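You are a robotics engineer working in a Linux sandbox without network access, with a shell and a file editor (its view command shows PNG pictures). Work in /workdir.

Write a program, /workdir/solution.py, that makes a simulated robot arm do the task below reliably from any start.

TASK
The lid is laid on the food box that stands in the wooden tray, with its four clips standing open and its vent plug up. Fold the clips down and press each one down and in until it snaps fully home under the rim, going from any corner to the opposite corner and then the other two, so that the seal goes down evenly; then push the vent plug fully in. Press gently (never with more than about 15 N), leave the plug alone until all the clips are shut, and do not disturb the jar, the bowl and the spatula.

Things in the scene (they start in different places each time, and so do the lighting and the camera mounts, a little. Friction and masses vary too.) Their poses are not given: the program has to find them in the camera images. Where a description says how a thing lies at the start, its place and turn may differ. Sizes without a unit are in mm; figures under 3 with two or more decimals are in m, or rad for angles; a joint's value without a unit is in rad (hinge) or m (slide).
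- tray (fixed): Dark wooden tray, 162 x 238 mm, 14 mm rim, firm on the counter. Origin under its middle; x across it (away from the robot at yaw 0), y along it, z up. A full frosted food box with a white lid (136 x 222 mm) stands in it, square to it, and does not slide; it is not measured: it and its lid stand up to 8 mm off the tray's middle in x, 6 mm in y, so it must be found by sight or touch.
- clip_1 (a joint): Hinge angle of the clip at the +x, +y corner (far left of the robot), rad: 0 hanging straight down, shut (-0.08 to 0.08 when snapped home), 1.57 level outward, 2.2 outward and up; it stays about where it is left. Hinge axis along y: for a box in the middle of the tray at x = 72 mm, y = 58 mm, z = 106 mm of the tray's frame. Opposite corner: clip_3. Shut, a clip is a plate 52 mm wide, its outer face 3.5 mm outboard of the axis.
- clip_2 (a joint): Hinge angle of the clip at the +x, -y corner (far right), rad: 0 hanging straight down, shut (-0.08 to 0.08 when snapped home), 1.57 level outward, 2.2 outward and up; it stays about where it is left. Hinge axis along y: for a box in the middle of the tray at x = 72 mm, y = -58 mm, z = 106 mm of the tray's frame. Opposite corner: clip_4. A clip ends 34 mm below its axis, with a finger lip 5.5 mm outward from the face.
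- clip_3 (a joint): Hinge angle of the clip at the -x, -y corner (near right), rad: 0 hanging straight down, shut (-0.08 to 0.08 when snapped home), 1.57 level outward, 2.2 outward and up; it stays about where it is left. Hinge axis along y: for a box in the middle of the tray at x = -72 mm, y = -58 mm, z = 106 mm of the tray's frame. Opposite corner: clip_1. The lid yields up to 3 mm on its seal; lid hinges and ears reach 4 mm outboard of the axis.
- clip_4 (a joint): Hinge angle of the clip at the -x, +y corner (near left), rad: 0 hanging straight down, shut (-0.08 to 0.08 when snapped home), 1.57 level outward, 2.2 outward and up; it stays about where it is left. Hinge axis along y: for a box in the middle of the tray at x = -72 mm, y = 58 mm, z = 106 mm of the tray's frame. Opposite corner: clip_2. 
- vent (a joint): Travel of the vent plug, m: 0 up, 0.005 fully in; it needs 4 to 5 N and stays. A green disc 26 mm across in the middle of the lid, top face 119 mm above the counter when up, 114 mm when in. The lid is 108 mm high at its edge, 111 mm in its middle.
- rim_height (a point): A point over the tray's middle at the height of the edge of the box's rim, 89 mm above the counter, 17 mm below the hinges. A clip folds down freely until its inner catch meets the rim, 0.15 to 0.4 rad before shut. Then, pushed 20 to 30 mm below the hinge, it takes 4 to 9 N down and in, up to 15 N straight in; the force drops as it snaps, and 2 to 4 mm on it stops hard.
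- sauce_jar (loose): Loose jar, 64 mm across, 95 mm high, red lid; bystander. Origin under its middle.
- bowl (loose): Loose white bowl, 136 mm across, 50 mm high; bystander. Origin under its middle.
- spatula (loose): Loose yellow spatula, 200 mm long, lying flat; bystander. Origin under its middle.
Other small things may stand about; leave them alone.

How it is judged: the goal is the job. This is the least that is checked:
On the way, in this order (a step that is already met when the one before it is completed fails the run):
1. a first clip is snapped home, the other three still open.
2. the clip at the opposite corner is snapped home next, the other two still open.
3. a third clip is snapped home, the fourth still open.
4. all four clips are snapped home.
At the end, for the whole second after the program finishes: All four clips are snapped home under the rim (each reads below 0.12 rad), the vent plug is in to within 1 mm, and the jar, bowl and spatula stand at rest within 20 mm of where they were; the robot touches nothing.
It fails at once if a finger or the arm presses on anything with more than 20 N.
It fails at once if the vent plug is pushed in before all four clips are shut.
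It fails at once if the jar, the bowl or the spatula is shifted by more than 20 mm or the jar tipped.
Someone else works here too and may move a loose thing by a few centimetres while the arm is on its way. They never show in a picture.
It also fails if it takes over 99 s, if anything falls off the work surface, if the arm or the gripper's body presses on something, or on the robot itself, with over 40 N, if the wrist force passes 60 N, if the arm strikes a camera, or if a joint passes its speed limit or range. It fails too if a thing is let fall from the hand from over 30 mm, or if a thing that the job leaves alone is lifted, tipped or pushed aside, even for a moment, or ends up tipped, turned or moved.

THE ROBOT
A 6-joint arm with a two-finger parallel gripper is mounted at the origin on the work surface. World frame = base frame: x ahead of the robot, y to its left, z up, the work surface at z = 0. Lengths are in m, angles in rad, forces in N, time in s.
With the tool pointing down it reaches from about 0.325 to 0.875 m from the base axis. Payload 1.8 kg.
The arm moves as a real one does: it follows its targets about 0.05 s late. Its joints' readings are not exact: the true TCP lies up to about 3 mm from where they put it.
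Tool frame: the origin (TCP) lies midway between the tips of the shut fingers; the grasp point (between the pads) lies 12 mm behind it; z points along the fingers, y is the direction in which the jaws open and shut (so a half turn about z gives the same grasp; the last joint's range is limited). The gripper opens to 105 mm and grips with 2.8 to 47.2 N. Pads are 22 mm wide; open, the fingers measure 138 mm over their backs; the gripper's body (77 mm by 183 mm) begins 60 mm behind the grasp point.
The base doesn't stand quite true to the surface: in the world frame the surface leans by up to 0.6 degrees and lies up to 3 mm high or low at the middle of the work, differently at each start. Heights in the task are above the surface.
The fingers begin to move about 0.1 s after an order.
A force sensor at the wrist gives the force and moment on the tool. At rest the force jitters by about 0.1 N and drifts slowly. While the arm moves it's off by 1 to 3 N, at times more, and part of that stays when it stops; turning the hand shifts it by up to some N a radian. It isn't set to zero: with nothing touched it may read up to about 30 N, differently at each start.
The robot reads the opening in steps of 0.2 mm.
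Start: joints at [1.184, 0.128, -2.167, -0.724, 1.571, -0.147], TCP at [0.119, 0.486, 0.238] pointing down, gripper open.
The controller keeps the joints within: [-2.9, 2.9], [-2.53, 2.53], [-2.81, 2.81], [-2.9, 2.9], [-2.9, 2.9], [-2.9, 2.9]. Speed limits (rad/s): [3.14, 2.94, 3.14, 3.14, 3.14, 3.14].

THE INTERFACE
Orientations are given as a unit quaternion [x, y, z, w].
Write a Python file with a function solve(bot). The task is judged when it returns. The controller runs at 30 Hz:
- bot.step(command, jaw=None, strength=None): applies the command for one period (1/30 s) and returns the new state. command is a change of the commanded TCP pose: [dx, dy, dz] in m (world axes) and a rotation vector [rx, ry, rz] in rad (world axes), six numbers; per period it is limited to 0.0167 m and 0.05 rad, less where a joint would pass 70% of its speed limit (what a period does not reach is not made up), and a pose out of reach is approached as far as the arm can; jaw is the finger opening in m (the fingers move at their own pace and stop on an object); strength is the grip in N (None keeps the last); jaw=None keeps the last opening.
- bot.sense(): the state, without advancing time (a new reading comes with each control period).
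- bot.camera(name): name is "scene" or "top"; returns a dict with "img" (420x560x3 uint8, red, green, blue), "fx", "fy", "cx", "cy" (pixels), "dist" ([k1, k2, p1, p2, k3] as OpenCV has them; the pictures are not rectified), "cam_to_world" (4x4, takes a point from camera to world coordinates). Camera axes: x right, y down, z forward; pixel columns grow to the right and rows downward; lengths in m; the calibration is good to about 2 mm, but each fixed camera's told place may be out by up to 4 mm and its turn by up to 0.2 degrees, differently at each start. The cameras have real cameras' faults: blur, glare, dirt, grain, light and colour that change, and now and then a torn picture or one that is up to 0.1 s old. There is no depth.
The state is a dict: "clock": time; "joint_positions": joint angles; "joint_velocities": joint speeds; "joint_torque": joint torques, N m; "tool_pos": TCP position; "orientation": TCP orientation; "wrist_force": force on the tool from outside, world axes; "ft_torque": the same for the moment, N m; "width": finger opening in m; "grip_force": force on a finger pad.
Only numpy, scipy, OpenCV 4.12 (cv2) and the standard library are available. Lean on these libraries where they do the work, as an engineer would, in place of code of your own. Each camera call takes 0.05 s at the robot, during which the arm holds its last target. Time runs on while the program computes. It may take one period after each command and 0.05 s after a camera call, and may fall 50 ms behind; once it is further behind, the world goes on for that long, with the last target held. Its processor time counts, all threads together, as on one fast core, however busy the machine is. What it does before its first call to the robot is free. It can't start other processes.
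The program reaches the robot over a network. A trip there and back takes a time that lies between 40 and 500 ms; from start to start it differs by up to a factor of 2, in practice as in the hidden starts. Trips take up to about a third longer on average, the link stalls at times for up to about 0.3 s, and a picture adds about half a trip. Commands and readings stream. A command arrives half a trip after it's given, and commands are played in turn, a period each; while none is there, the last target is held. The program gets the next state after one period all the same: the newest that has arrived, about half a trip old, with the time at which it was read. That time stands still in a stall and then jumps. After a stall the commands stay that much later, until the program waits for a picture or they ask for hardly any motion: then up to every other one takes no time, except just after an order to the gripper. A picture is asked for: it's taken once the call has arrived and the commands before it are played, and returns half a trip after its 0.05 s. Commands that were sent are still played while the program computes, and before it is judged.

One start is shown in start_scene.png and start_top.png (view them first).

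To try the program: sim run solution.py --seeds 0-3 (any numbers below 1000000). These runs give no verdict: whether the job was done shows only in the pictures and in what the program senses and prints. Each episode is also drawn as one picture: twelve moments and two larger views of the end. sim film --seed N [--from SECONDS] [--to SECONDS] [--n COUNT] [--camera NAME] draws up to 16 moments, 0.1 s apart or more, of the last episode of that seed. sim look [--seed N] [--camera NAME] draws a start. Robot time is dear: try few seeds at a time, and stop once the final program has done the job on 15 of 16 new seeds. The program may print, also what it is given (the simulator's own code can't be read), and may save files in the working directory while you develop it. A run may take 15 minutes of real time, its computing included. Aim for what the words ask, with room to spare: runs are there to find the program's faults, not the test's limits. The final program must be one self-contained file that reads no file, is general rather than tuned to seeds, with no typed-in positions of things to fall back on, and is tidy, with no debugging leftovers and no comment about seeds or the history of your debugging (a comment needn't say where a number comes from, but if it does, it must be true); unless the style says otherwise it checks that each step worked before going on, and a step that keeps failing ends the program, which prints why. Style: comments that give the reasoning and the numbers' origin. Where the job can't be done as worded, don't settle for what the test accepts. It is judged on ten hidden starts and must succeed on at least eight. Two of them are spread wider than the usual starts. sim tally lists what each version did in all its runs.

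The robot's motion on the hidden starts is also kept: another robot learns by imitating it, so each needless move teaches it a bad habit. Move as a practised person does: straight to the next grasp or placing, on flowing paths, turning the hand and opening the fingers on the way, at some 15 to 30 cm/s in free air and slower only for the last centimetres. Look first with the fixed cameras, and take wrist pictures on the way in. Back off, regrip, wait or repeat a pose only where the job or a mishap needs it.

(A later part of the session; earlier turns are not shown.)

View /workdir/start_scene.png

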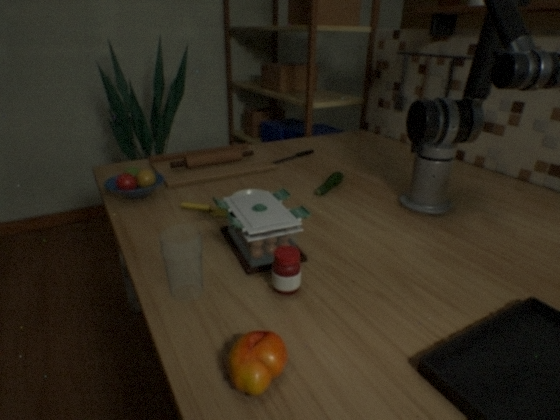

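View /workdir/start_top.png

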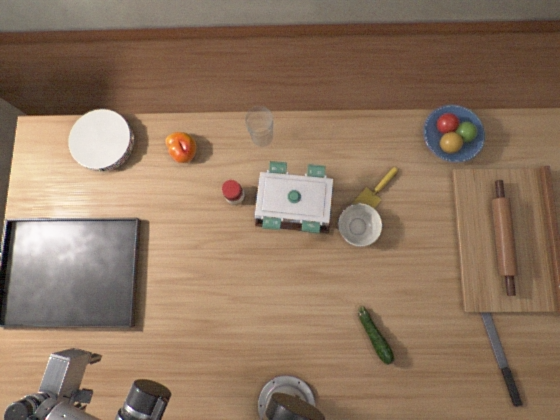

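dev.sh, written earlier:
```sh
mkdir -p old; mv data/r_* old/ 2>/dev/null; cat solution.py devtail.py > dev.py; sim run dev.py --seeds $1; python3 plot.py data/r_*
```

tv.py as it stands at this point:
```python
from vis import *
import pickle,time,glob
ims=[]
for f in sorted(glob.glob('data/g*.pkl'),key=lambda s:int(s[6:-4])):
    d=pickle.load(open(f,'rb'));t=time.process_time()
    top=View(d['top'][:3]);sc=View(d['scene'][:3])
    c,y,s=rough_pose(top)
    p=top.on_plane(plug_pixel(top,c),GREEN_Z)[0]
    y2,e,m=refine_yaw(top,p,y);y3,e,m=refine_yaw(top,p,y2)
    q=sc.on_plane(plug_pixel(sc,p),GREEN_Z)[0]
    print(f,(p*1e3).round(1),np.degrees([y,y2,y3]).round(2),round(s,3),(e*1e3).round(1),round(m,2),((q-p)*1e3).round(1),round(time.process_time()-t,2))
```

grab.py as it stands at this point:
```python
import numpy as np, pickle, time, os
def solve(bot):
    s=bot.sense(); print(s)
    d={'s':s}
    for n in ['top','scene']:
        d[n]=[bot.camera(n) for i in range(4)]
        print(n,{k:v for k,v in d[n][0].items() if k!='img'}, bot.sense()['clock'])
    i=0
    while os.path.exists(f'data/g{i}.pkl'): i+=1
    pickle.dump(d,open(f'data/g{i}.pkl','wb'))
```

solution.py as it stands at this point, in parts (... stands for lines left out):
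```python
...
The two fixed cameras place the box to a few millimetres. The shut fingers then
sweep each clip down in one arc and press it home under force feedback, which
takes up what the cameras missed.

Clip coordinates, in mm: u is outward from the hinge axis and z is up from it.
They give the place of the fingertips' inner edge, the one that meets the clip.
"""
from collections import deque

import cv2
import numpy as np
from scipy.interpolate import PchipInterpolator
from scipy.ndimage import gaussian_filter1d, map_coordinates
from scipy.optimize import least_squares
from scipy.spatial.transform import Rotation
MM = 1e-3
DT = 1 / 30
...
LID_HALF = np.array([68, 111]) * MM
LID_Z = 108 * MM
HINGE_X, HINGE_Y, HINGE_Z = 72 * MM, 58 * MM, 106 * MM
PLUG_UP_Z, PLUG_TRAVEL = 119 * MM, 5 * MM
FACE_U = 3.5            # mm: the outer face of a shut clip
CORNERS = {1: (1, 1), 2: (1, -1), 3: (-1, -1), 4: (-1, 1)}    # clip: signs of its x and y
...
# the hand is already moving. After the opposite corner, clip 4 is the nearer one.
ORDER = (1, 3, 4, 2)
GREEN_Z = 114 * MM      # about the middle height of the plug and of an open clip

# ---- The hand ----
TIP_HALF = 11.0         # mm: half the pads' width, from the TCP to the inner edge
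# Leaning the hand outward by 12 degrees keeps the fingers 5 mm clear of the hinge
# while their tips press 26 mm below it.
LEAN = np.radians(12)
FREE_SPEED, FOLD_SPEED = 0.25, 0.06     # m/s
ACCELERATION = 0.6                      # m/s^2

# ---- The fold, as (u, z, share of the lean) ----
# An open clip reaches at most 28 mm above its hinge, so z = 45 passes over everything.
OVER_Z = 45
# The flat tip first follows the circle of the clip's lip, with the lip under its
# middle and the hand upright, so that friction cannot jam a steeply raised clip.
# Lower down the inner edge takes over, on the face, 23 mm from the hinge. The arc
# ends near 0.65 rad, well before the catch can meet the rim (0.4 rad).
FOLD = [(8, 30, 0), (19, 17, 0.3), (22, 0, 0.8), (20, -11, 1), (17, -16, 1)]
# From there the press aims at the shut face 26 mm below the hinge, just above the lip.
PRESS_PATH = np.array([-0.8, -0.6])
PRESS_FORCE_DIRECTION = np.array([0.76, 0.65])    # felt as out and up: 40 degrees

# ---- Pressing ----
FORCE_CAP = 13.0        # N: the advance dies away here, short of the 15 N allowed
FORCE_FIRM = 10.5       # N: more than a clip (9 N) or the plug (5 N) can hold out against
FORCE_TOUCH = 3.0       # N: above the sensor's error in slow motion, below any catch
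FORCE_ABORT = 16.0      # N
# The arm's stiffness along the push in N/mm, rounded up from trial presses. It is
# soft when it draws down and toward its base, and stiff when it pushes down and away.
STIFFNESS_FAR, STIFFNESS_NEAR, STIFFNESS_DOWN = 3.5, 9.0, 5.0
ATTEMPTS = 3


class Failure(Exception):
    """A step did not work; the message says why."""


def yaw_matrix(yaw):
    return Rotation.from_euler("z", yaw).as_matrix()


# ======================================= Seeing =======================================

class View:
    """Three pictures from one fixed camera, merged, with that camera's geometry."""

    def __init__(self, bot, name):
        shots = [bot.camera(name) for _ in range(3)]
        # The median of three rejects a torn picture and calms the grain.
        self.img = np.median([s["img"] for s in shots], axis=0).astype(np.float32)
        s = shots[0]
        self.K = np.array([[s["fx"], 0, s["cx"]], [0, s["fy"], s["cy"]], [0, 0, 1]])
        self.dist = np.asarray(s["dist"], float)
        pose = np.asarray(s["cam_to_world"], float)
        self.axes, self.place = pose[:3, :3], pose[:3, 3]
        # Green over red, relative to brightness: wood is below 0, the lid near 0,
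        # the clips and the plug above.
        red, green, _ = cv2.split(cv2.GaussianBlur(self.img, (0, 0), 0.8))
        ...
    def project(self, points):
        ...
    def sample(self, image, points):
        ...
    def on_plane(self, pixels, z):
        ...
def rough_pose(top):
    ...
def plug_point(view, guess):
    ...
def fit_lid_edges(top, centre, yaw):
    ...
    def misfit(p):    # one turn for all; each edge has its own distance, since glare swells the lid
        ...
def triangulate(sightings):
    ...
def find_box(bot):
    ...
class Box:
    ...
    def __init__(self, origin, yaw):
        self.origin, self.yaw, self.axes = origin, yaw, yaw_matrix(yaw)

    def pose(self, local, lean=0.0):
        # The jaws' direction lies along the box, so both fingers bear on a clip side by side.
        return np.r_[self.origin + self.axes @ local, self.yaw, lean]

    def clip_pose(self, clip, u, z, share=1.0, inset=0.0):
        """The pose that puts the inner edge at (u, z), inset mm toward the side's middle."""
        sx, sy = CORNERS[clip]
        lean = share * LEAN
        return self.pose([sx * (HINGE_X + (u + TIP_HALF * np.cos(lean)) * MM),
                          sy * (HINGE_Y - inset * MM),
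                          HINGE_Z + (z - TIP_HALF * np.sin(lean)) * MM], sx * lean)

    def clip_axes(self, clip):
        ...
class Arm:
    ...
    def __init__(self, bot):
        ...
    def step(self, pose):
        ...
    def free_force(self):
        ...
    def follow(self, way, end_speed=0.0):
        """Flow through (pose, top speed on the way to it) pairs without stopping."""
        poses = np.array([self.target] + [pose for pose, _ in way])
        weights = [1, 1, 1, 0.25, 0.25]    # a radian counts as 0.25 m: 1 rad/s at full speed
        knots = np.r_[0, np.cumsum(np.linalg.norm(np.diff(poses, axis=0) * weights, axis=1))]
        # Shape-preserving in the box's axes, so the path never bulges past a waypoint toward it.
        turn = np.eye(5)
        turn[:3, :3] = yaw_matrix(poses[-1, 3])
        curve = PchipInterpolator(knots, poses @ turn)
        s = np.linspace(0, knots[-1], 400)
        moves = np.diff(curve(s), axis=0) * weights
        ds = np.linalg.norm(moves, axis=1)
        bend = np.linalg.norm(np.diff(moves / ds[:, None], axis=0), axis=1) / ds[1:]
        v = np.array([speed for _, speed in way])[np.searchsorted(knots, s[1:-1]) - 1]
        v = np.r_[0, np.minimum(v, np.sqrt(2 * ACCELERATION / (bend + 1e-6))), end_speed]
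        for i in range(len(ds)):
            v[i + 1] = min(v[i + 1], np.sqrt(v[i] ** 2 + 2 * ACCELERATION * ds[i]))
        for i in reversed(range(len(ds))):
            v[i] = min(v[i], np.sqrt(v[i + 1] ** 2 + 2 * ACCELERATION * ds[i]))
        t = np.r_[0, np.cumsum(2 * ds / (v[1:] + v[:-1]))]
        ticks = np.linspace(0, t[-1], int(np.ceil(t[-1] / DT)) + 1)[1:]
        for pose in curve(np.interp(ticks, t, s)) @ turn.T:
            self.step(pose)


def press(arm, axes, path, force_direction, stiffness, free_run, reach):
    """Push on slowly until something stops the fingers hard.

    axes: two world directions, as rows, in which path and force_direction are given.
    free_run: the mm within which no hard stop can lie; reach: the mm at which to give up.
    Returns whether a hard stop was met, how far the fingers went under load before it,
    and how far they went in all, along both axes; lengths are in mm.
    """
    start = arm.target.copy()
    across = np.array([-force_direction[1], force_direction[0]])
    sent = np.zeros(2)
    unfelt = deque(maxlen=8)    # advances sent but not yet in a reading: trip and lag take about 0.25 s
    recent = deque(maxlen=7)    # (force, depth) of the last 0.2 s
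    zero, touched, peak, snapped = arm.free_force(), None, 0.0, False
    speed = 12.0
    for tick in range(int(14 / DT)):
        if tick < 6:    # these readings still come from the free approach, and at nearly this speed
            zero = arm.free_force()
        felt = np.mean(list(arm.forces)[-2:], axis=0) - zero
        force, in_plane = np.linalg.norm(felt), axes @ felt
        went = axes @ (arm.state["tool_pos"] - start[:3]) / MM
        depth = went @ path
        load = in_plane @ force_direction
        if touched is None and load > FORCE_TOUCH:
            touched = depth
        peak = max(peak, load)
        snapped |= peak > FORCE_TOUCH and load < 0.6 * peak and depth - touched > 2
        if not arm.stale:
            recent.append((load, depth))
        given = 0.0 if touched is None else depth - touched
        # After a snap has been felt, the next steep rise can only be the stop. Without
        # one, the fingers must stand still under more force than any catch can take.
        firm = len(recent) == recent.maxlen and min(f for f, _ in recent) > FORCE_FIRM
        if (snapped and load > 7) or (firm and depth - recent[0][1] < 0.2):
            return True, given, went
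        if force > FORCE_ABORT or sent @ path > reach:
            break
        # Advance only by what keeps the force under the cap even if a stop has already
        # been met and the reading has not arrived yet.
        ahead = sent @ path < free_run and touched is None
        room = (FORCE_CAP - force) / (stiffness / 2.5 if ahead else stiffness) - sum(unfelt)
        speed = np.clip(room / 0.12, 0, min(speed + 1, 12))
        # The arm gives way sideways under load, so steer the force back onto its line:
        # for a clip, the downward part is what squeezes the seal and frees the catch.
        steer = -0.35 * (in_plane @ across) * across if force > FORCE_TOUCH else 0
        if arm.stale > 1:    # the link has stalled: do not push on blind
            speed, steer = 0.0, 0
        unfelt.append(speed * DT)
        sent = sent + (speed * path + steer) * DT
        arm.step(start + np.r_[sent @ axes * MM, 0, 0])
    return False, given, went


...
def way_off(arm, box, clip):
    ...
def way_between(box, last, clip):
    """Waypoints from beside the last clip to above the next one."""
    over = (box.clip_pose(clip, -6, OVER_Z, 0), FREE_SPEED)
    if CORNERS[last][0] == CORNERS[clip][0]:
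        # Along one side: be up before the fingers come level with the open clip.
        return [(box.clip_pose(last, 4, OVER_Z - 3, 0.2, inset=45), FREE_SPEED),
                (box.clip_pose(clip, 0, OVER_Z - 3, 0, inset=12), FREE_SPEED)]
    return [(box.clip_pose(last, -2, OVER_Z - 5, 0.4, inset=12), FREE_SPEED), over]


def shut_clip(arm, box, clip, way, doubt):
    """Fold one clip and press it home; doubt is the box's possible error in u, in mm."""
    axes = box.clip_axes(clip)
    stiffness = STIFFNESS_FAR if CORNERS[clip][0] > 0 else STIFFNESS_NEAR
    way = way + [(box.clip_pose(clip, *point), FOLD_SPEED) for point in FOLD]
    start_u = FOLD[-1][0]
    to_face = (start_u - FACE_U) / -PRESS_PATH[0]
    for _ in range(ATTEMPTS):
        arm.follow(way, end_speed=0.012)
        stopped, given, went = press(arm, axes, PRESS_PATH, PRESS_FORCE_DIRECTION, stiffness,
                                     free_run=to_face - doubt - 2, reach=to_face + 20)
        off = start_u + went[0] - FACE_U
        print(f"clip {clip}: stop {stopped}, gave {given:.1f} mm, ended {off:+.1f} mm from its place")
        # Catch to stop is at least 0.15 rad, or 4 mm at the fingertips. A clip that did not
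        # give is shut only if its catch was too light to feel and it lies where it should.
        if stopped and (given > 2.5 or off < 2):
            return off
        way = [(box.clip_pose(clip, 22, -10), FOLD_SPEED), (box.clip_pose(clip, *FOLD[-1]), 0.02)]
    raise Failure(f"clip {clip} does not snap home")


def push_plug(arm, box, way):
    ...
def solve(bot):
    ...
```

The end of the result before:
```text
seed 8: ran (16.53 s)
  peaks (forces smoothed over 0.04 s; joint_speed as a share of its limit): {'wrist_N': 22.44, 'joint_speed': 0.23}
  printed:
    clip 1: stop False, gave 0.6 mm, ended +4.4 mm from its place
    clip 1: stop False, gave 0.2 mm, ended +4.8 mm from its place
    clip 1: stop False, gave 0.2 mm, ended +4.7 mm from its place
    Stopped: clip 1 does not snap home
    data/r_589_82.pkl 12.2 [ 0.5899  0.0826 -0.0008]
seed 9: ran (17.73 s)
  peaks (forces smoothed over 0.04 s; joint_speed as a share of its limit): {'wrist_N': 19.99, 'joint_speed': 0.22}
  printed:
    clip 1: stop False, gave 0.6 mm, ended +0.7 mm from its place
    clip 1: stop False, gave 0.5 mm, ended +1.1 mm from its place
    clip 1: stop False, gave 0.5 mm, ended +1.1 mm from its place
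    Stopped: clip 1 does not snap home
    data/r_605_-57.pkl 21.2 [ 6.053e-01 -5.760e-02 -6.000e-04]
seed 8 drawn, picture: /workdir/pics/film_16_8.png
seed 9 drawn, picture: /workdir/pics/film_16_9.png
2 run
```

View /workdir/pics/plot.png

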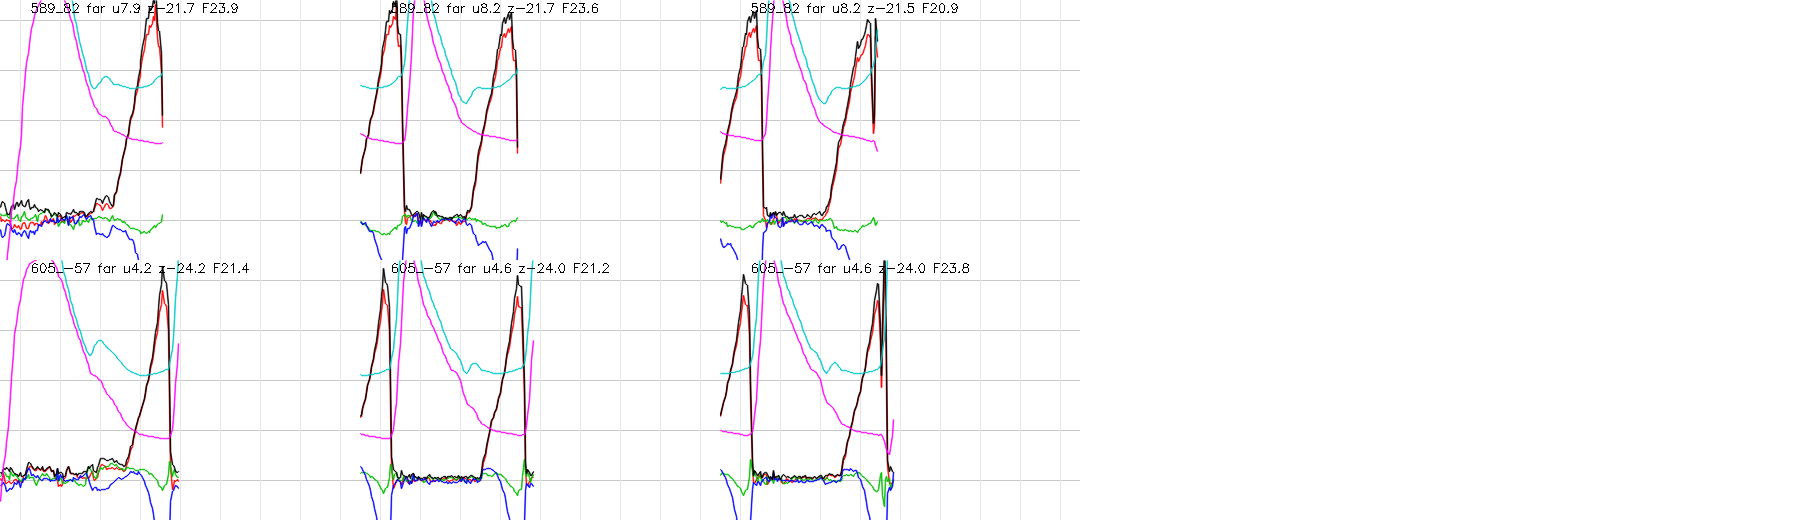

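```bash
cd /workdir; python3 - <<'E'
s=open('solution.py').read()
s=s.replace("steer = -0.35 *","steer = 0.35 *")
s=s.replace('''    raise Failure(f"clip {clip} does not snap home")''','''    arm.follow(way_off(arm, box, clip))
    raise Failure(f"clip {clip} does not snap home")''')
open('solution.py','w').write(s)
E
sh dev.sh 8-9
```

View /workdir/pics/plot.png

```text
seed 8: ran (38.51 s)
  peaks (forces smoothed over 0.04 s; joint_speed as a share of its limit): {'wrist_N': 14.89, 'joint_speed': 0.47}
  printed:
    clip 1: stop True, gave 9.8 mm, ended -1.1 mm from its place
    clip 3: stop True, gave 8.0 mm, ended -0.2 mm from its place
    clip 4: stop True, gave 4.5 mm, ended -1.0 mm from its place
    clip 2: stop True, gave 7.9 mm, ended -0.9 mm from its place
    plug: stop True, gave 5.1 mm, 4.1
    Done: four clips shut and the plug in.
    data/r_589_82.pkl 12.2 [ 0.5899  0.0826 -0.0008]
seed 9: ran (38.59 s)
  peaks (forces smoothed over 0.04 s; joint_speed as a share of its limit): {'wrist_N': 13.03, 'joint_speed': 0.44}
  printed:
    clip 1: stop True, gave 8.6 mm, ended -5.0 mm from its place
    clip 3: stop True, gave 8.4 mm, ended -0.8 mm from its place
    clip 4: stop True, gave 5.8 mm, ended -1.0 mm from its place
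    clip 2: stop True, gave 7.5 mm, ended -0.1 mm from its place
    plug: stop True, gave 5.2 mm, 4.6
    Done: four clips shut and the plug in.
    data/r_605_-57.pkl 21.2 [ 6.053e-01 -5.760e-02 -6.000e-04]
seed 8 drawn, picture: /workdir/pics/film_18_8.png
seed 9 drawn, picture: /workdir/pics/film_18_9.png
2 run
```

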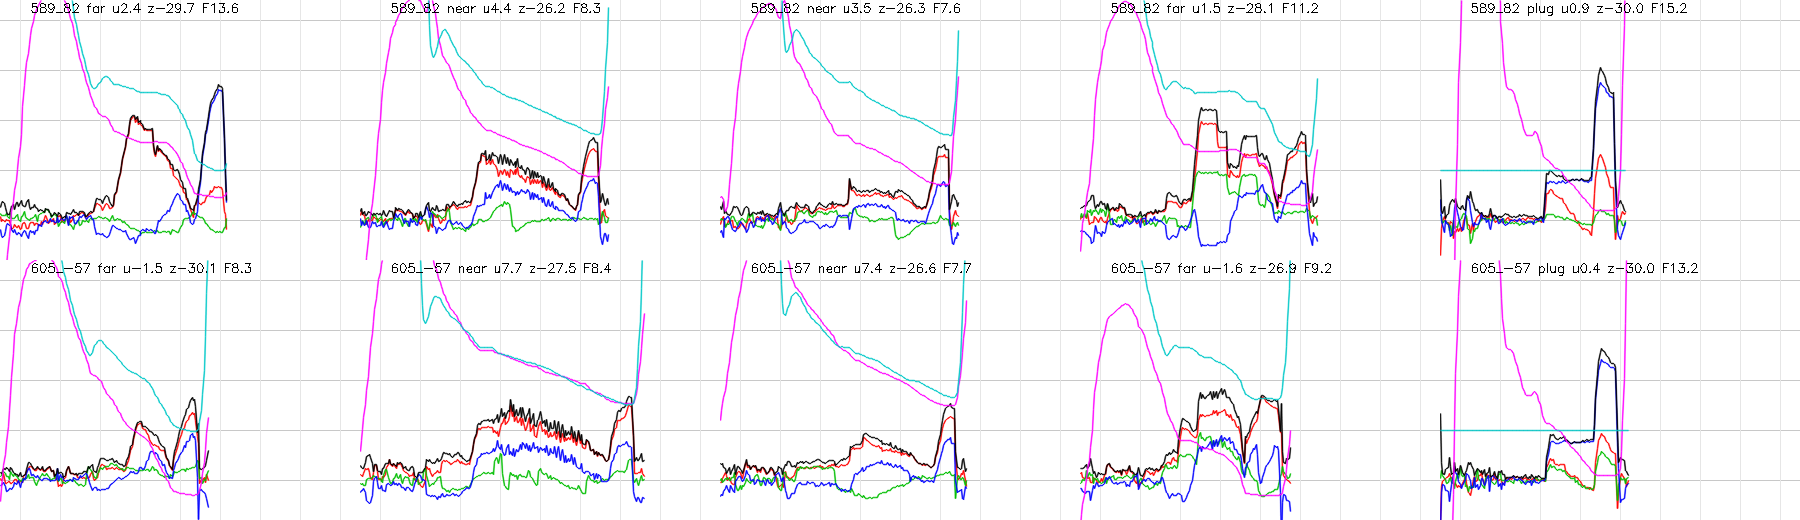

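```bash
cd /workdir; python3 - <<'E'
s=open('solution.py').read()
a=s.index("# From there the press aims");b=s.index("class Failure")
s=s[:a]+'''
# ---- Pressing ----
FORCE_CAP = 12.5        # N: the advance dies away here, short of the 15 N allowed
FORCE_FIRM = 10.0       # N: more than a clip (9 N) or the plug (5 N) can hold out against
FORCE_HOME = 6.5        # N: enough to show the stop, once the catch is known to be past
FORCE_TOUCH = 2.8       # N: above the sensor's error in slow motion, below the lightest catch (4 N)
FORCE_ABORT = 16.0      # N
CREEP_SPEED = 12.0      # mm/s: the fastest a press goes

# One kind of press. Directions are unit vectors in (u, z):
#   path       where the fingers go while nothing resists
#   reaction   the direction in which the force should be felt
#   give       the direction in which the pressed part yields
#   stiffness  the arm's, in N/mm, as seen in trial presses: it is soft when it draws
#              down and toward its base, and stiffer the other ways
Push = namedtuple("Push", "path reaction give stiffness")
# From the fold's end this path meets the shut face 27 mm below the hinge, just above the lip.
FAR_CLIP = Push(np.array([-0.77, -0.64]), np.array([0.76, 0.65]), np.array([-1, 0]), 4.5)
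NEAR_CLIP = FAR_CLIP._replace(stiffness=7.0)
PLUG = Push(np.array([0, -1]), np.array([0, 1]), np.array([0, -1]), 8.0)

# A clip held up by its catch stands at least 0.15 rad out, which is 4 mm at the fingertips.
CATCH_TRAVEL = 3.0      # mm: giving way by this much under load means the catch is past
OUT_OF_PLACE = 2.5      # mm: a clip that stops this far out is not home
SIGHT_ERROR = 7.0       # mm: the cameras' and the arm's errors together
TOUCH_ERROR = 3.0       # mm: the arm's alone, once a shut clip has been felt
ATTEMPTS = 3


'''+s[b:]
s=s.replace("import deque","import deque, namedtuple")
s=s.replace('''        for pose in curve(np.interp(ticks, t, s)) @ turn.T:
            self.step(pose)
''','''        for tick, pose in zip(ticks, curve(np.interp(ticks, t, s)) @ turn.T):
            self.step(pose)
            # In the first second the force of the last press is still dying away.
            if tick > 1 and np.linalg.norm(self.forces[-1] - self.free_force()) > FORCE_FIRM:
                raise Failure("the hand met something on its way")
''')
a=s.index("def press(")
s=s[:a]+'''def press(arm, axes, push, free_run, reach):
    """Creep on until something stops the fingers hard.

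    axes holds the world directions of u and z, as rows. No stop can lie within the
    first free_run mm of the path, and the press is given up after reach mm.
    Returns whether a stop was met, how far the part gave way under load before it,
    and how far the fingers went in all in that direction, in mm.
    """
    start = arm.target.copy()
    across = np.array([-push.reaction[1], push.reaction[0]])
    sent, speed = np.zeros(2), CREEP_SPEED
    unfelt = deque(maxlen=8)    # advances not yet in a reading: trip and lag take about 0.25 s
    recent = deque(maxlen=5)    # the last few (load, travel) readings
    touched, given, eased = None, 0.0, False
    for tick in range(int(12 / DT)):
        if tick < 6:    # these readings still come from the free approach
            zero = arm.free_force()
        felt = (arm.forces[-1] + arm.forces[-2]) / 2 - zero
        force, planar = np.linalg.norm(felt), axes @ felt
        load = planar @ push.reaction
        travel = axes @ (arm.state["tool_pos"] - start[:3]) @ push.give / MM
        if not arm.stale:
            recent.append((load, travel))
        if touched is None and load > FORCE_TOUCH:
            touched = travel
        if touched is not None:
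            given = travel - touched
        # Once the part has given way and the force has fallen, the next steep rise is
        # the stop. Otherwise the fingers must stand still under more than a catch can take.
        eased |= given > CATCH_TRAVEL and load < 0.8 * FORCE_HOME
        still = len(recent) == recent.maxlen and travel - recent[0][1] < 0.3
        home = eased and load > FORCE_HOME
        firm = still and min(f for f, _ in recent) > FORCE_FIRM
        # Force straight down on a clip's lip does not count: it must be pushed in as well.
        if still and (home or firm) and -planar @ push.give > 0.6 * FORCE_HOME:
            return True, given, travel
        if force > FORCE_ABORT or sent @ push.path > reach:
            break
        # Advance only by what keeps the force under the cap even if the stop has been met
        # and the reading is still on its way. Short of where it can be, allow for a catch
        # only, which yields.
        clear = touched is None and sent @ push.path < free_run
        room = (FORCE_CAP - force) / (3.0 if clear else push.stiffness) - sum(unfelt)
        speed = np.clip(room / 0.12, 0, min(speed + 1, CREEP_SPEED))
        # The arm springs sideways under load, so yield to force that is off its line. On a
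        # clip this keeps up the downward part, which squeezes the seal and frees the catch.
        # At 0.35 mm/s per N the loop is slow enough for the link's delay.
        steer = 0.35 * (planar @ across) * across * (force > FORCE_TOUCH)
        if arm.stale > 1:    # the link has stalled: do not push on blind
            speed, steer = 0.0, 0.0
        unfelt.append(speed * DT)
        sent = sent + (speed * push.path + steer) * DT
        arm.step(start + np.r_[sent @ axes * MM, 0, 0])
    return False, given, travel


# ======================================= The job =======================================

def way_off(arm, box, clip):
    """Waypoints from a pressed clip: ease off it, then rise clear of the hinge's ears."""
    eased = arm.target + np.r_[np.array([7, 6]) @ box.clip_axes(clip) * MM, 0, 0]
    return [(eased, FOLD_SPEED), (box.clip_pose(clip, 16, 12, 0.7), FREE_SPEED)]


def way_to(arm, box, last, clip):
    """Waypoints from the clip last pressed, or from the start, to above the next clip."""
    if last is None:
        return [(box.clip_pose(clip, -12, OVER_Z + 5, 0), FREE_SPEED)]
    if CORNERS[last][0] == CORNERS[clip][0]:
        # Along one side: be up before the fingers come level with the open clip.
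        over = [box.clip_pose(last, 6, OVER_Z - 3, 0.2, inset=45),
                box.clip_pose(clip, 2, OVER_Z - 3, 0, inset=12)]
    else:
        over = [box.clip_pose(last, -2, OVER_Z - 5, 0.4, inset=12), box.clip_pose(clip, -6, OVER_Z, 0)]
    return way_off(arm, box, last) + [(pose, FREE_SPEED) for pose in over]


def shut_clip(arm, box, last, clip, error):
    """Fold one clip and press it home; error is how far the box may be off in u.

    Returns how far outboard of its expected place the clip stopped, in mm.
    """
    push = FAR_CLIP if CORNERS[clip][0] > 0 else NEAR_CLIP
    way = way_to(arm, box, last, clip) + [(box.clip_pose(clip, *point), FOLD_SPEED) for point in FOLD]
    gap = FOLD[-1][0] - FACE_U
    inward = push.path @ push.give
    for _ in range(ATTEMPTS):
        arm.follow(way, end_speed=CREEP_SPEED * MM)
        stopped, given, travel = press(arm, box.clip_axes(clip), push,
                                       free_run=(gap - error - 1) / inward, reach=gap / inward + 20)
        off = gap - travel
        print(f"Clip {clip}: {'stop' if stopped else 'no stop'} after giving {given:.1f} mm, {off:+.1f} mm off.")
        # A clip that did not give counts only if it lies where a shut one should: its
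        # catch was then too light to feel, or it was home already.
        if stopped and (given > CATCH_TRAVEL or off < OUT_OF_PLACE):
            return off
        way = [(box.clip_pose(clip, *point), FOLD_SPEED) for point in FOLD[-2:]]
    arm.follow(way_off(arm, box, clip))
    raise Failure(f"clip {clip} does not snap home")


def shut_clips(arm, box):
    """Shut all four in order; returns the clip at which the fingers are left."""
    first, opposite = ORDER[:2]
    last = None
    for _ in range(ATTEMPTS):
        # The first shut clip shows where the box really stands. The opposite one must
        # then stop a box's width from it; if it stops wide, one of the two is not home.
        off = shut_clip(arm, box, last, first, SIGHT_ERROR)
        box.origin = box.origin + box.clip_axes(first)[0] * off * MM
        last = opposite
        if shut_clip(arm, box, first, opposite, TOUCH_ERROR) < OUT_OF_PLACE:
            break
    else:
        arm.follow(way_off(arm, box, last))
        raise Failure(f"clips {first} and {opposite} stand too wide to be both home")
    for clip in ORDER[2:]:
        for _ in range(ATTEMPTS):
            off = shut_clip(arm, box, last, clip, TOUCH_ERROR)
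            last = clip
            if off < OUT_OF_PLACE:
                break
        else:
            arm.follow(way_off(arm, box, last))
            raise Failure(f"clip {clip} stands too far out to be home")
    return last


def push_plug(arm, box, last):
    """Come over from the last clip and push the plug in with the flat of the fingertips."""
    gap = SIGHT_ERROR + 2    # mm above the plug, where the press begins
    way = way_off(arm, box, last) + [(box.clip_pose(last, -12, OVER_Z - 5, 0.3, inset=15), FREE_SPEED)]
    for _ in range(ATTEMPTS):
        arm.follow(way + [(box.pose([0, 0, PLUG_UP_Z + 22 * MM]), FREE_SPEED),
                          (box.pose([0, 0, PLUG_UP_Z + gap * MM]), FOLD_SPEED)], end_speed=CREEP_SPEED * MM)
        stopped, given, travel = press(arm, box.axes.T[::2], PLUG, free_run=gap - 2, reach=gap + 20)
        print(f"Plug: {'stop' if stopped else 'no stop'} after giving {given:.1f} mm.")
        # It is in if it was felt to slide nearly all its travel, or if it stands that low.
        if stopped and max(given, travel - gap) > PLUG_TRAVEL / MM - 1:
            return
        way = []
    raise Failure("the vent plug does not go in")


def solve(bot):
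    arm = None
    try:
        box = find_box(bot)
        arm = Arm(bot)
        push_plug(arm, box, shut_clips(arm, box))
        print("Done: four clips shut and the plug in.")
    except Failure as failure:
        print("Stopped:", failure)
    if arm:    # lift off, so that the robot touches nothing
        arm.follow([(arm.target + [0, 0, 50 * MM, 0, 0], FREE_SPEED)])
'''
s=s.replace('''        # Along one side''','''        # Along one side''')
s=s.replace('''    if CORNERS[last][0] == CORNERS[clip][0]:
''','''    if last == clip:
        over = []
    elif CORNERS[last][0] == CORNERS[clip][0]:
''')
open('solution.py','w').write(s)
E
sh dev.sh 0-3
```

View /workdir/pics/plot.png

```text
seed 0: ran (38.08 s)
  peaks (forces smoothed over 0.04 s; joint_speed as a share of its limit): {'wrist_N': 13.01, 'joint_speed': 0.44}
  printed:
    Clip 1: stop after giving 6.3 mm, +0.1 mm off.
    Clip 3: stop after giving 6.5 mm, -1.1 mm off.
    Clip 4: stop after giving 5.0 mm, -1.2 mm off.
    Clip 2: stop after giving 5.4 mm, -0.1 mm off.
    Plug: stop after giving 5.0 mm.
    Done: four clips shut and the plug in.
    data/r_610_-4.pkl -1.1 [ 0.6109 -0.0043  0.0016]
seed 1: ran (39.6 s)
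  peaks (forces smoothed over 0.04 s; joint_speed as a share of its limit): {'wrist_N': 11.46, 'joint_speed': 0.46}
  printed:
    Clip 1: stop after giving 6.0 mm, +2.8 mm off.
    Clip 3: stop after giving 6.5 mm, -1.1 mm off.
    Clip 4: stop after giving 4.6 mm, -1.2 mm off.
    Clip 2: stop after giving 5.5 mm, -0.0 mm off.
    Plug: stop after giving 5.1 mm.
    Done: four clips shut and the plug in.
    data/r_567_28.pkl -39.4 [ 0.568   0.0285 -0.0011]
seed 2: ran (39.13 s)
  peaks (forces smoothed over 0.04 s; joint_speed as a share of its limit): {'wrist_N': 11.48, 'joint_speed': 0.45}
  printed:
    Clip 1: stop after giving 5.9 mm, -0.5 mm off.
    Clip 3: stop after giving 6.2 mm, -0.6 mm off.
    Clip 4: stop after giving 5.1 mm, -1.2 mm off.
    Clip 2: stop after giving 5.3 mm, -0.4 mm off.
    Plug: stop after giving 5.1 mm.
    Done: four clips shut and the plug in.
    data/r_597_-59.pkl -12.6 [ 0.5977 -0.0599 -0.0012]
seed 3: ran (37.61 s)
  peaks (forces smoothed over 0.04 s; joint_speed as a share of its limit): {'wrist_N': 10.15, 'joint_speed': 0.43}
  printed:
    Clip 1: stop after giving 5.6 mm, +1.6 mm off.
    Clip 3: stop after giving 5.7 mm, -0.6 mm off.
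    Clip 4: stop after giving 4.4 mm, -1.1 mm off.
    Clip 2: stop after giving 5.2 mm, -0.4 mm off.
    Plug: stop after giving 5.1 mm.
    Done: four clips shut and the plug in.
    data/r_612_6.pkl -5.1 [ 0.6124  0.0068 -0.0008]
seed 0 drawn, picture: /workdir/pics/film_22_0.png
seed 1 drawn, picture: /workdir/pics/film_22_1.png
seed 2 drawn, picture: /workdir/pics/film_22_2.png
seed 3 drawn, picture: /workdir/pics/film_22_3.png
4 run
```

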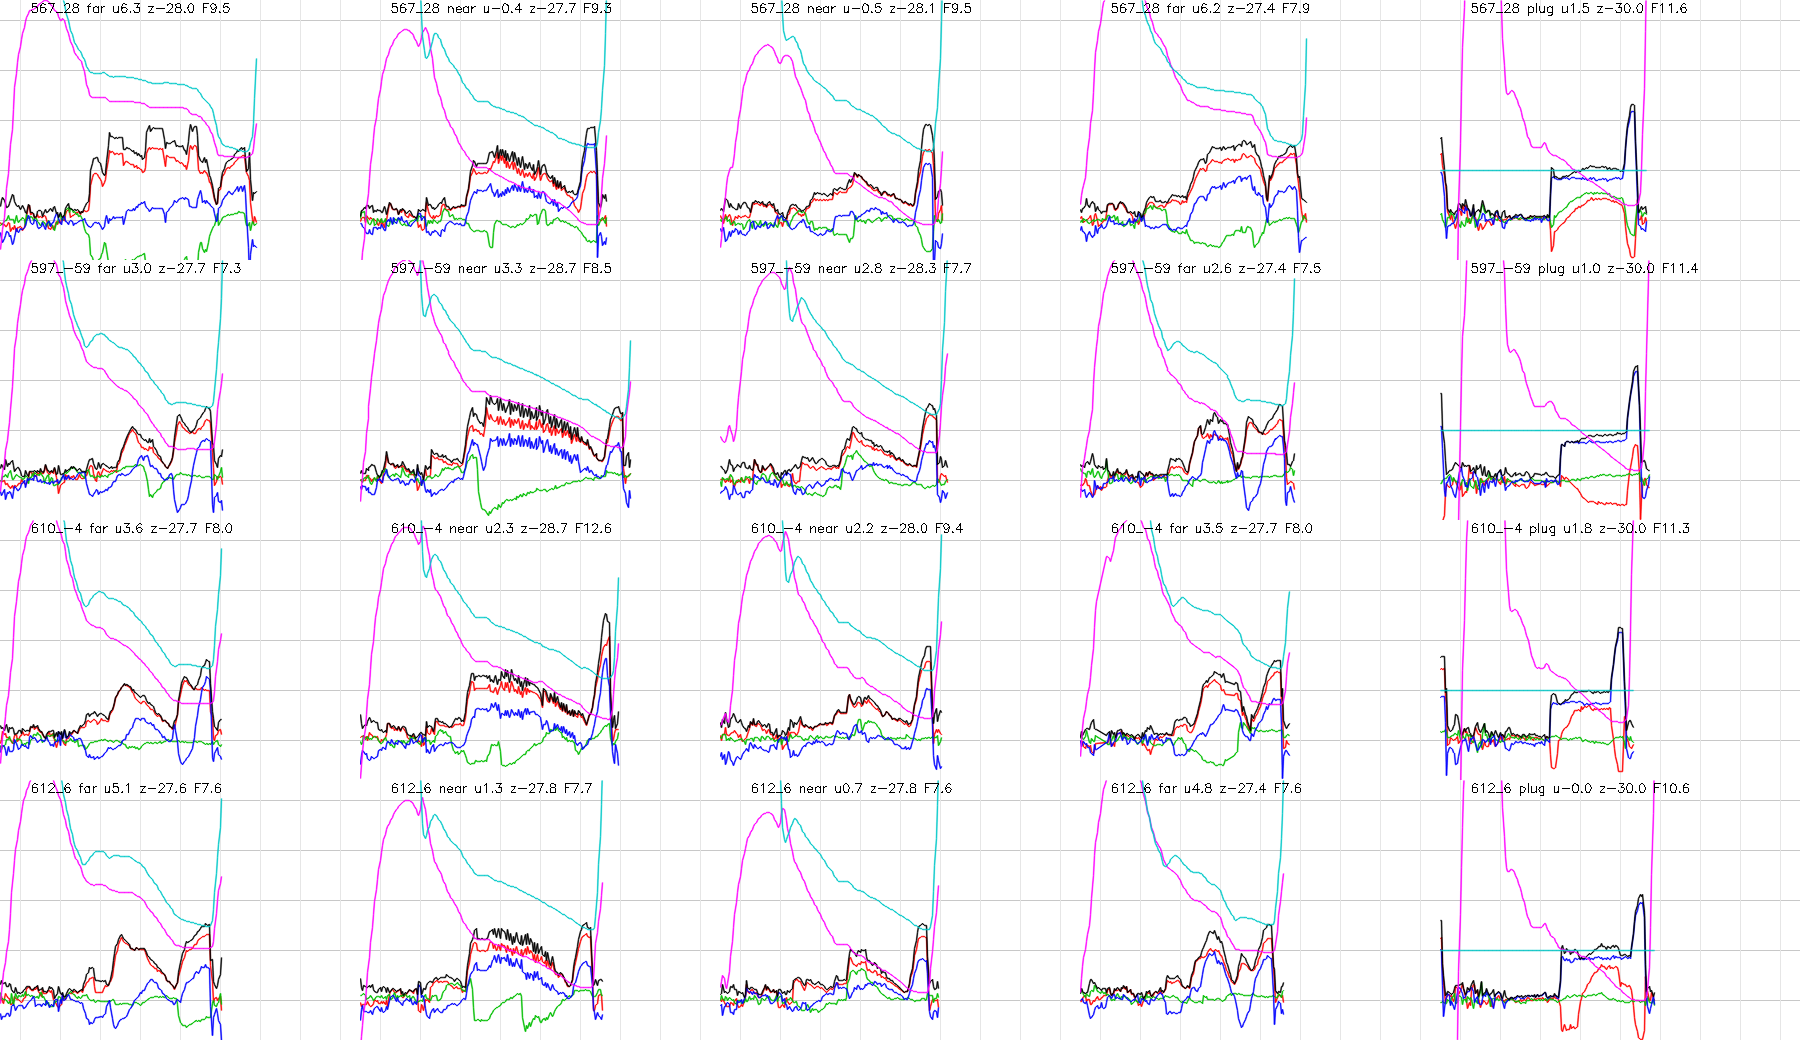

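```bash
cd /workdir; python3 - <<'E'
s=open('solution.py').read()
s=s.replace('''#   stiffness  the arm's''','''#   slack      N: the force falls below this on the last stretch before the stop
#   stiffness  the arm's''')
s=s.replace('"path reaction give stiffness"','"path reaction give slack stiffness"')
s=s.replace("np.array([-1, 0]), 4.5)","np.array([-1, 0]), 3.5, 4.5)").replace("np.array([0, -1]), 8.0)","np.array([0, -1]), 5.5, 8.0)")
s=s.replace("load < 0.8 * FORCE_HOME","load < push.slack")
open('solution.py','w').write(s)
E
cat > path.py <<'E'
import pickle,sys,numpy as np,cv2,solution as S
p,y,log,_=pickle.load(open(sys.argv[1],'rb'));R=S.yaw_matrix(y)
P=(np.array([l[2]['tool_pos'] for l in log])-p)@R*1e3;C=np.array([l[1][:3] for l in log]);v=np.linalg.norm(np.diff(C,axis=0),axis=1)*30
im=np.full((900,1400,3),255,'u1')
cv2.polylines(im,[np.c_[350+P[:,0]*3,700-P[:,2]*3].astype('i4')],False,(0,0,0));cv2.rectangle(im,(350-204,700-324),(350+204,600),(0,0,255))
cv2.polylines(im,[np.c_[1050-P[:,1]*2.4,300-P[:,0]*2.4].astype('i4')],False,(0,0,0));cv2.rectangle(im,(1050-266,300-163),(1050+266,300+163),(0,0,255))
cv2.polylines(im,[np.c_[np.arange(len(v))*1.25,880-v*800].astype('i4')],False,(255,0,0))
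for g in (0,.1,.2): cv2.line(im,(0,int(880-g*800)),(1400,int(880-g*800)),(200,200,200))
cv2.imwrite('pics/path.png',im)
for f in sys.argv[1:]:
    log=pickle.load(open(f,'rb'))[2];F=np.array([l[2]['wrist_force'] for l in log]);tags=[l[0] for l in log]
    print(max(np.linalg.norm(F[i]-np.median(F[i-11:i+1],0)) for i in range(30,len(F)) if tags[i][0]!='p' and tags[i-30]==tags[i]), np.abs([l[2]['joint_positions'] for l in log]).max(0).round(2))
E
python3 path.py data/r_*
```

View /workdir/pics/path.png

View /workdir/pics/film_22_0.png

```text
2.5765034602518466 [1.18 0.8  2.55 1.83 1.68 0.86]
2.624382125869053 [1.18 0.85 2.48 1.81 1.6  0.15]
2.018019525598721 [1.18 0.86 2.45 1.74 1.63 0.26]
2.4148830649840503 [1.18 0.87 2.43 1.76 1.6  0.15]
```

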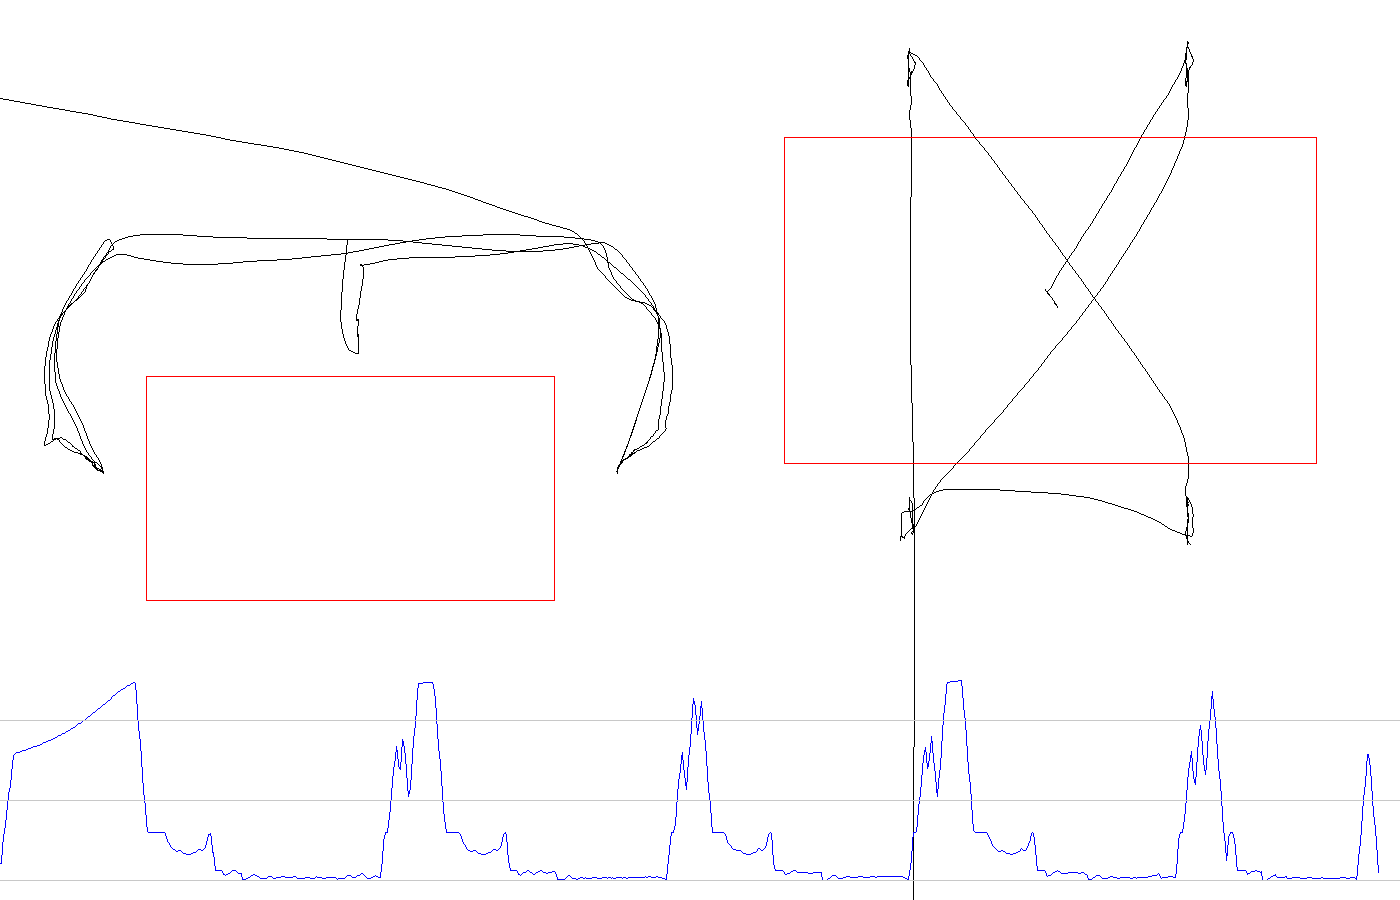

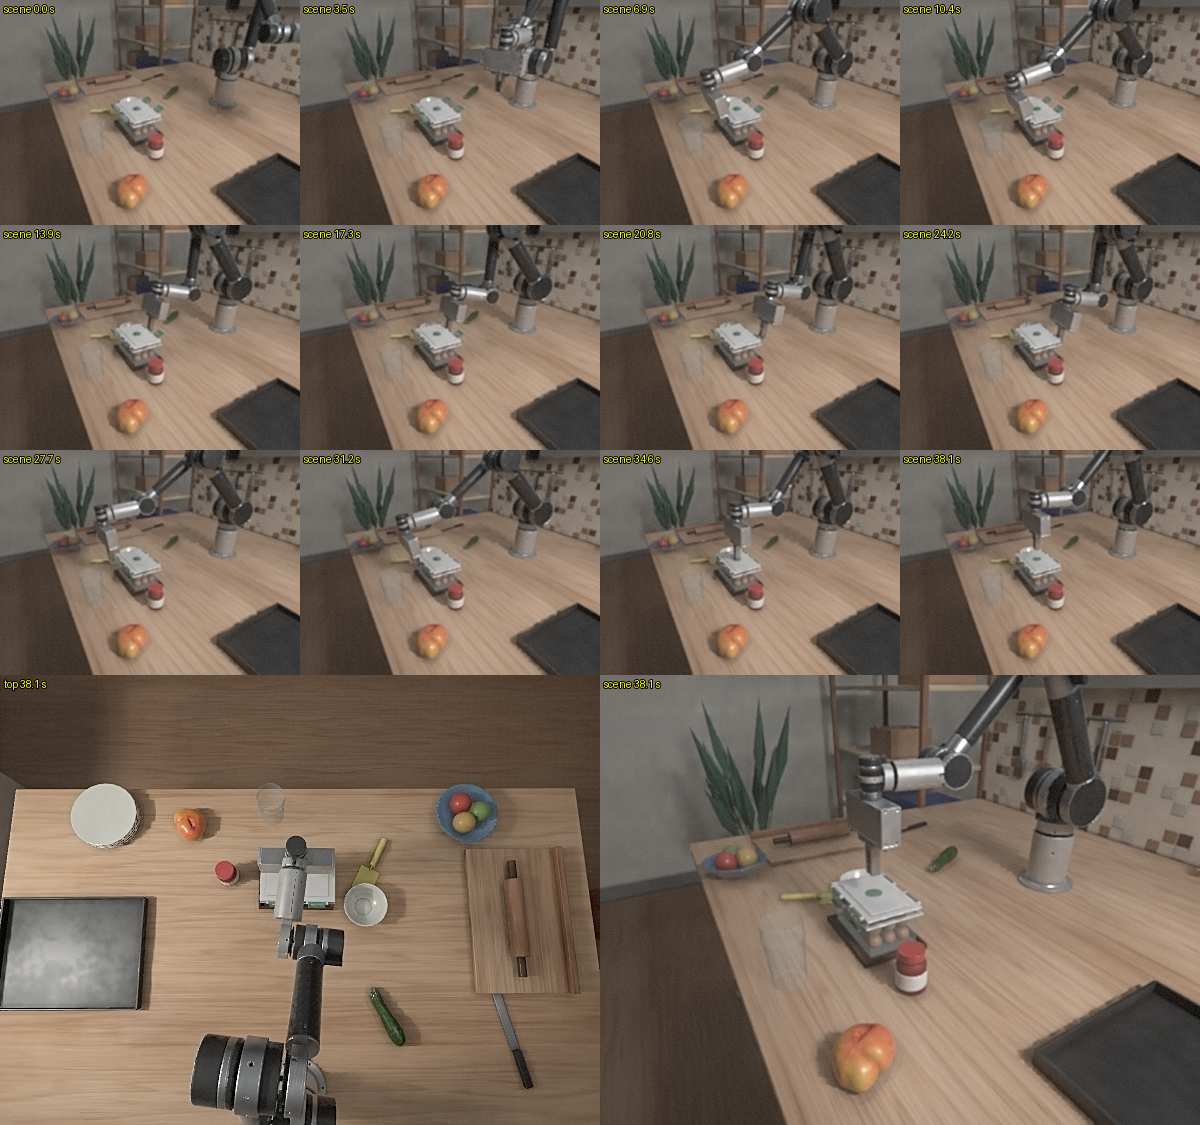

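```bash
cd /workdir; cat > kin.py <<'E'
import pickle,glob,numpy as np,solution as S
from scipy.optimize import least_squares
from scipy.spatial.transform import Rotation as Ro
L=[l[2] for f in glob.glob('data/r_*')+glob.glob('old/r_*') for l in pickle.load(open(f,'rb'))[2][::5]]
P=np.array([s['tool_pos'] for s in L]);Z=Ro.from_quat([s['orientation'] for s in L]).as_matrix()[:,:,2];Q=np.array([s['joint_positions'] for s in L])
def c(p,P,Z):
    W=P-p[0]*Z-[0,0,p[1]];return ((W**2).sum(1)-p[2])/p[3]
f=least_squares(lambda p:c(p,P,Z)-np.cos(Q[:,2]+p[4]),[.3,.25,.4,.4,0]);p=f.x;print(p,f.fun.std())
def q3(pose):
    z=Ro.from_euler('ZYX',[pose[3],pose[4],np.pi]).as_matrix()[:,2];return -np.arccos(np.clip(c(p,pose[None,:3],z[None])[0],-1,1))-p[4]
for x in (.43,.45,.47,.49,.51):
    print(x,[round(min(q3(S.Box(np.array([x,y,0]),np.radians(a)).clip_pose(k,*pt)) for k in (3,4) for pt in S.FOLD+[(3,-28,1)]),2) for y,a in ((0,0),(.06,0),(0,30),(0,45))])
for r in (.3,.325,.35): print(r,q3(np.array([r,0,.1,0,0])))
print(max(q3(S.Box(np.array([.68,.1,0]),0).clip_pose(1,*pt)) for pt in S.FOLD))
E
python3 kin.py; python3 tv.py | cut -c1-50
```

```text
[0.24697439 0.26863053 0.39050563 0.36604638 0.35089924] 0.009125772539680128
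0.43 [np.float64(-2.92), np.float64(-2.93), np.float64(-2.95), np.float64(-2.9)]
0.45 [np.float64(-2.86), np.float64(-2.88), np.float64(-2.9), np.float64(-2.84)]
0.47 [np.float64(-2.81), np.float64(-2.82), np.float64(-2.84), np.float64(-2.79)]
0.49 [np.float64(-2.75), np.float64(-2.76), np.float64(-2.79), np.float64(-2.74)]
0.51 [np.float64(-2.7), np.float64(-2.71), np.float64(-2.73), np.float64(-2.68)]
0.3 -2.8559933735294725
0.325 -2.787313687785542
0.35 -2.718885316000336
-0.7690620575901335
data/g0.pkl [614.3  -4.1 114. ] [-4.   -1.13 -1.1 
data/g1.pkl [612.2   5.7 114. ] [-6.   -5.14 -5.14
data/g2.pkl [599.7 -62.7 114. ] [-10.   -12.53 -12
data/g3.pkl [ 526.8 -105.1  114. ] [20.   21.88 21
data/g4.pkl [564.8  29.2 114. ] [-36.   -39.28 -39
data/g5.pkl [503.3  19.6 114. ] [0.   3.05 3.16] 0
data/g6.pkl [604.7  80.9 114. ] [-12.    -8.03  -7
data/g7.pkl [542.8 -32.4 114. ] [-4.   -4.75 -4.71
data/g8.pkl [589.1  82.  114. ] [10.   12.15 12.15
data/g9.pkl [607.3 -59.5 114. ] [20.   21.26 21.25
data/g10.pkl [496.1 -97.1 114. ] [-6.   -6.89 -6.8
data/g11.pkl [562.7 -22.4 114. ] [-24.   -22.37 -2
```

```bash
cd /workdir; python3 - <<'E'
s=open('solution.py').read()
s=s.replace('''# while their tips press 26 mm below it.
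LEAN = np.radians(12)
''','''# while their tips press 27 mm below it; 5 degrees still leaves 2 mm.
LEAN, LEAST_LEAN = np.radians([12, 5])
REACH = (0.335, 0.865)  # m: the wrist's stated range from the base axis, less 10 mm
HAND_LENGTH = 0.25      # m from the wrist to the TCP, fitted to logged joint angles
''')
s=s.replace('''        lean = share * LEAN
''','''        lean = share * self.lean(clip)
''')
s=s.replace('''    def clip_pose(self''','''    def lean(self, clip):
        """The full lean, or less where it would carry the wrist out of the arm's reach."""
        widest = HINGE_X + (max(u for u, _, _ in FOLD) + TIP_HALF) * MM
        radius = np.linalg.norm(self.pose([*np.multiply(CORNERS[clip], [widest, HINGE_Y]), 0])[:2])
        room = min(radius - REACH[0], REACH[1] - radius)
        return np.clip(room / HAND_LENGTH, LEAST_LEAN, LEAN)

    def clip_pose(self''')
s=s.replace('''        weights = [1, 1, 1, 0.25, 0.25]    # a radian counts as 0.25 m: 1 rad/s at full speed
''','''        weights = [1, 1, 1, 0.2, 0.2]    # a radian counts as 0.2 m: at most 1.25 rad/s of the 1.5 allowed
''')
s=s.replace('''        for tick, pose in zip(ticks, curve(np.interp(ticks, t, s)) @ turn.T):
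''','''        # Blur the pace over a few periods, so that it does not flutter between the bends.
        pace = gaussian_filter1d(np.diff(np.interp(ticks, t, s), prepend=0), 2, mode="nearest")
        for tick, pose in zip(ticks, curve(np.cumsum(pace) * s[-1] / pace.sum()) @ turn.T):
''')
open('solution.py','w').write(s)
E
sed -i 's/range(4)/range(3)/; s/^    s=bot.sense(); print(s)/    s=bot.sense()/; /print(n,/d' grab.py
sim run grab.py --seeds 100-119 | tail -1
cat > tv2.py <<'E'
import pickle,glob,numpy as np,cv2,solution as S
rng=np.random.default_rng(0)
class B:
    def __init__(s,d,f): s.d=d;s.f=f;s.i=0
    def camera(s,n):
        s.i+=1;c=dict(s.d[n][s.i%3]);c['img']=s.f(c['img'].astype('f4'),n).clip(0,255).astype('u1');return c
for f in sorted(glob.glob('data/g*.pkl'),key=lambda s:int(s[6:-4])):
    d=pickle.load(open(f,'rb'));bot=B(d,lambda a,n:a);b=S.find_box(bot);top=S.View(bot,'top');g,y,sc=S.rough_pose(top)
    p=S.plug_point(top,g);q=S.plug_point(S.View(bot,'scene'),p)
    out=f'{f[5:-4]} {(b.origin*1e3).round(0)} {np.degrees(b.yaw):.1f} sc{sc:.3f} m{S.fit_lid_edges(top,p,b.yaw)[1]:.2f} d{np.linalg.norm(p-q)*1e3:.0f} |'
    px=top.project(p)[0]+rng.normal(0,20,2);yy,xx=np.mgrid[:420,:560];v=.65*np.exp(-((xx-px[0])**2+(yy-px[1])**2)/2/22**2)[...,None]
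    for fn in (lambda a,n:a*1.35,lambda a,n:a*.4+rng.normal(0,6,a.shape),lambda a,n:a*(1-v)+v*190,lambda a,n:a*[1.15,.95,.8],lambda a,n:a*[.85,1.05,1.1]):
        try: c=S.find_box(B(d,fn));out+=f' {np.linalg.norm(c.origin-b.origin)*1e3:.1f}/{np.degrees(c.yaw-b.yaw):+.1f}'
        except S.Failure: out+=' FAIL'
    print(out)
E
python3 tv2.py
```

```text
20 run
g0 [611.  -4.   1.] -1.1 sc0.076 m0.28 d12 | 0.3/+0.2 0.3/-0.0 FAIL 0.2/-0.0 0.2/-0.0
g1 [612.   7.  -1.] -5.1 sc0.056 m0.40 d7 | FAIL 3.2/-0.1 FAIL FAIL 0.2/+0.0
g2 [598. -60.  -1.] -12.6 sc0.111 m0.38 d15 | 0.3/+0.0 1.4/-0.1 0.6/-0.0 0.2/-0.0 0.2/-0.0
g3 [ 527. -106.    1.] 21.8 sc0.083 m0.19 d7 | 0.4/+0.0 4.8/-0.0 FAIL 0.1/+0.0 0.2/+0.0
g4 [568.  29.  -1.] -39.4 sc0.044 m0.26 d10 | FAIL 1.2/+0.1 0.4/-0.0 FAIL FAIL
g5 [505.  19.  -0.] 3.2 sc0.119 m0.33 d5 | 0.5/-0.1 1.4/-0.2 0.8/+0.1 0.1/+0.0 0.1/-0.0
g6 [604.  81.   0.] -8.0 sc0.103 m0.21 d2 | 0.3/-0.1 0.7/+0.1 FAIL 0.2/-0.0 0.1/-0.0
g7 [544. -33.   0.] -4.7 sc0.111 m0.41 d3 | 0.3/-0.1 1.4/-0.1 0.2/-0.1 0.6/-0.1 0.0/-0.0
g8 [590.  83.  -1.] 12.2 sc0.092 m0.33 d6 | 0.2/-0.1 2.0/+0.1 0.7/+0.0 0.1/-0.0 0.2/-0.0
g9 [605. -58.  -1.] 21.2 sc0.070 m0.33 d9 | FAIL 0.6/+0.2 0.3/+0.1 FAIL 0.4/-0.1
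g10 [498. -97.  -1.] -6.9 sc0.064 m0.37 d10 | FAIL 1.1/-0.0 0.1/+0.0 FAIL 0.5/-0.0
g11 [562. -22.  -0.] -22.3 sc0.100 m0.04 d2 | 0.1/-0.2 1.6/-0.2 0.5/+0.0 0.1/+0.0 0.1/-0.0
g12 [556. -74.   0.] -16.3 sc0.105 m0.26 d1 | 0.3/+0.0 2.6/-0.0 0.2/-0.1 0.4/-0.0 0.4/-0.0
Traceback (most recent call last):
  File "/workdir/tv2.py", line 8, in <module>
    d=pickle.load(open(f,'rb'));bot=B(d,lambda a,n:a);b=S.find_box(bot);top=S.View(bot,'top');g,y,sc=S.rough_pose(top)
                                                        ~~~~~~~~~~^^^^^
  File "/workdir/solution.py", line 220, in find_box
    raise Failure("the top camera does not show a lid with a plug and four open clips")
solution.Failure: the top camera does not show a lid with a plug and four open clips
```

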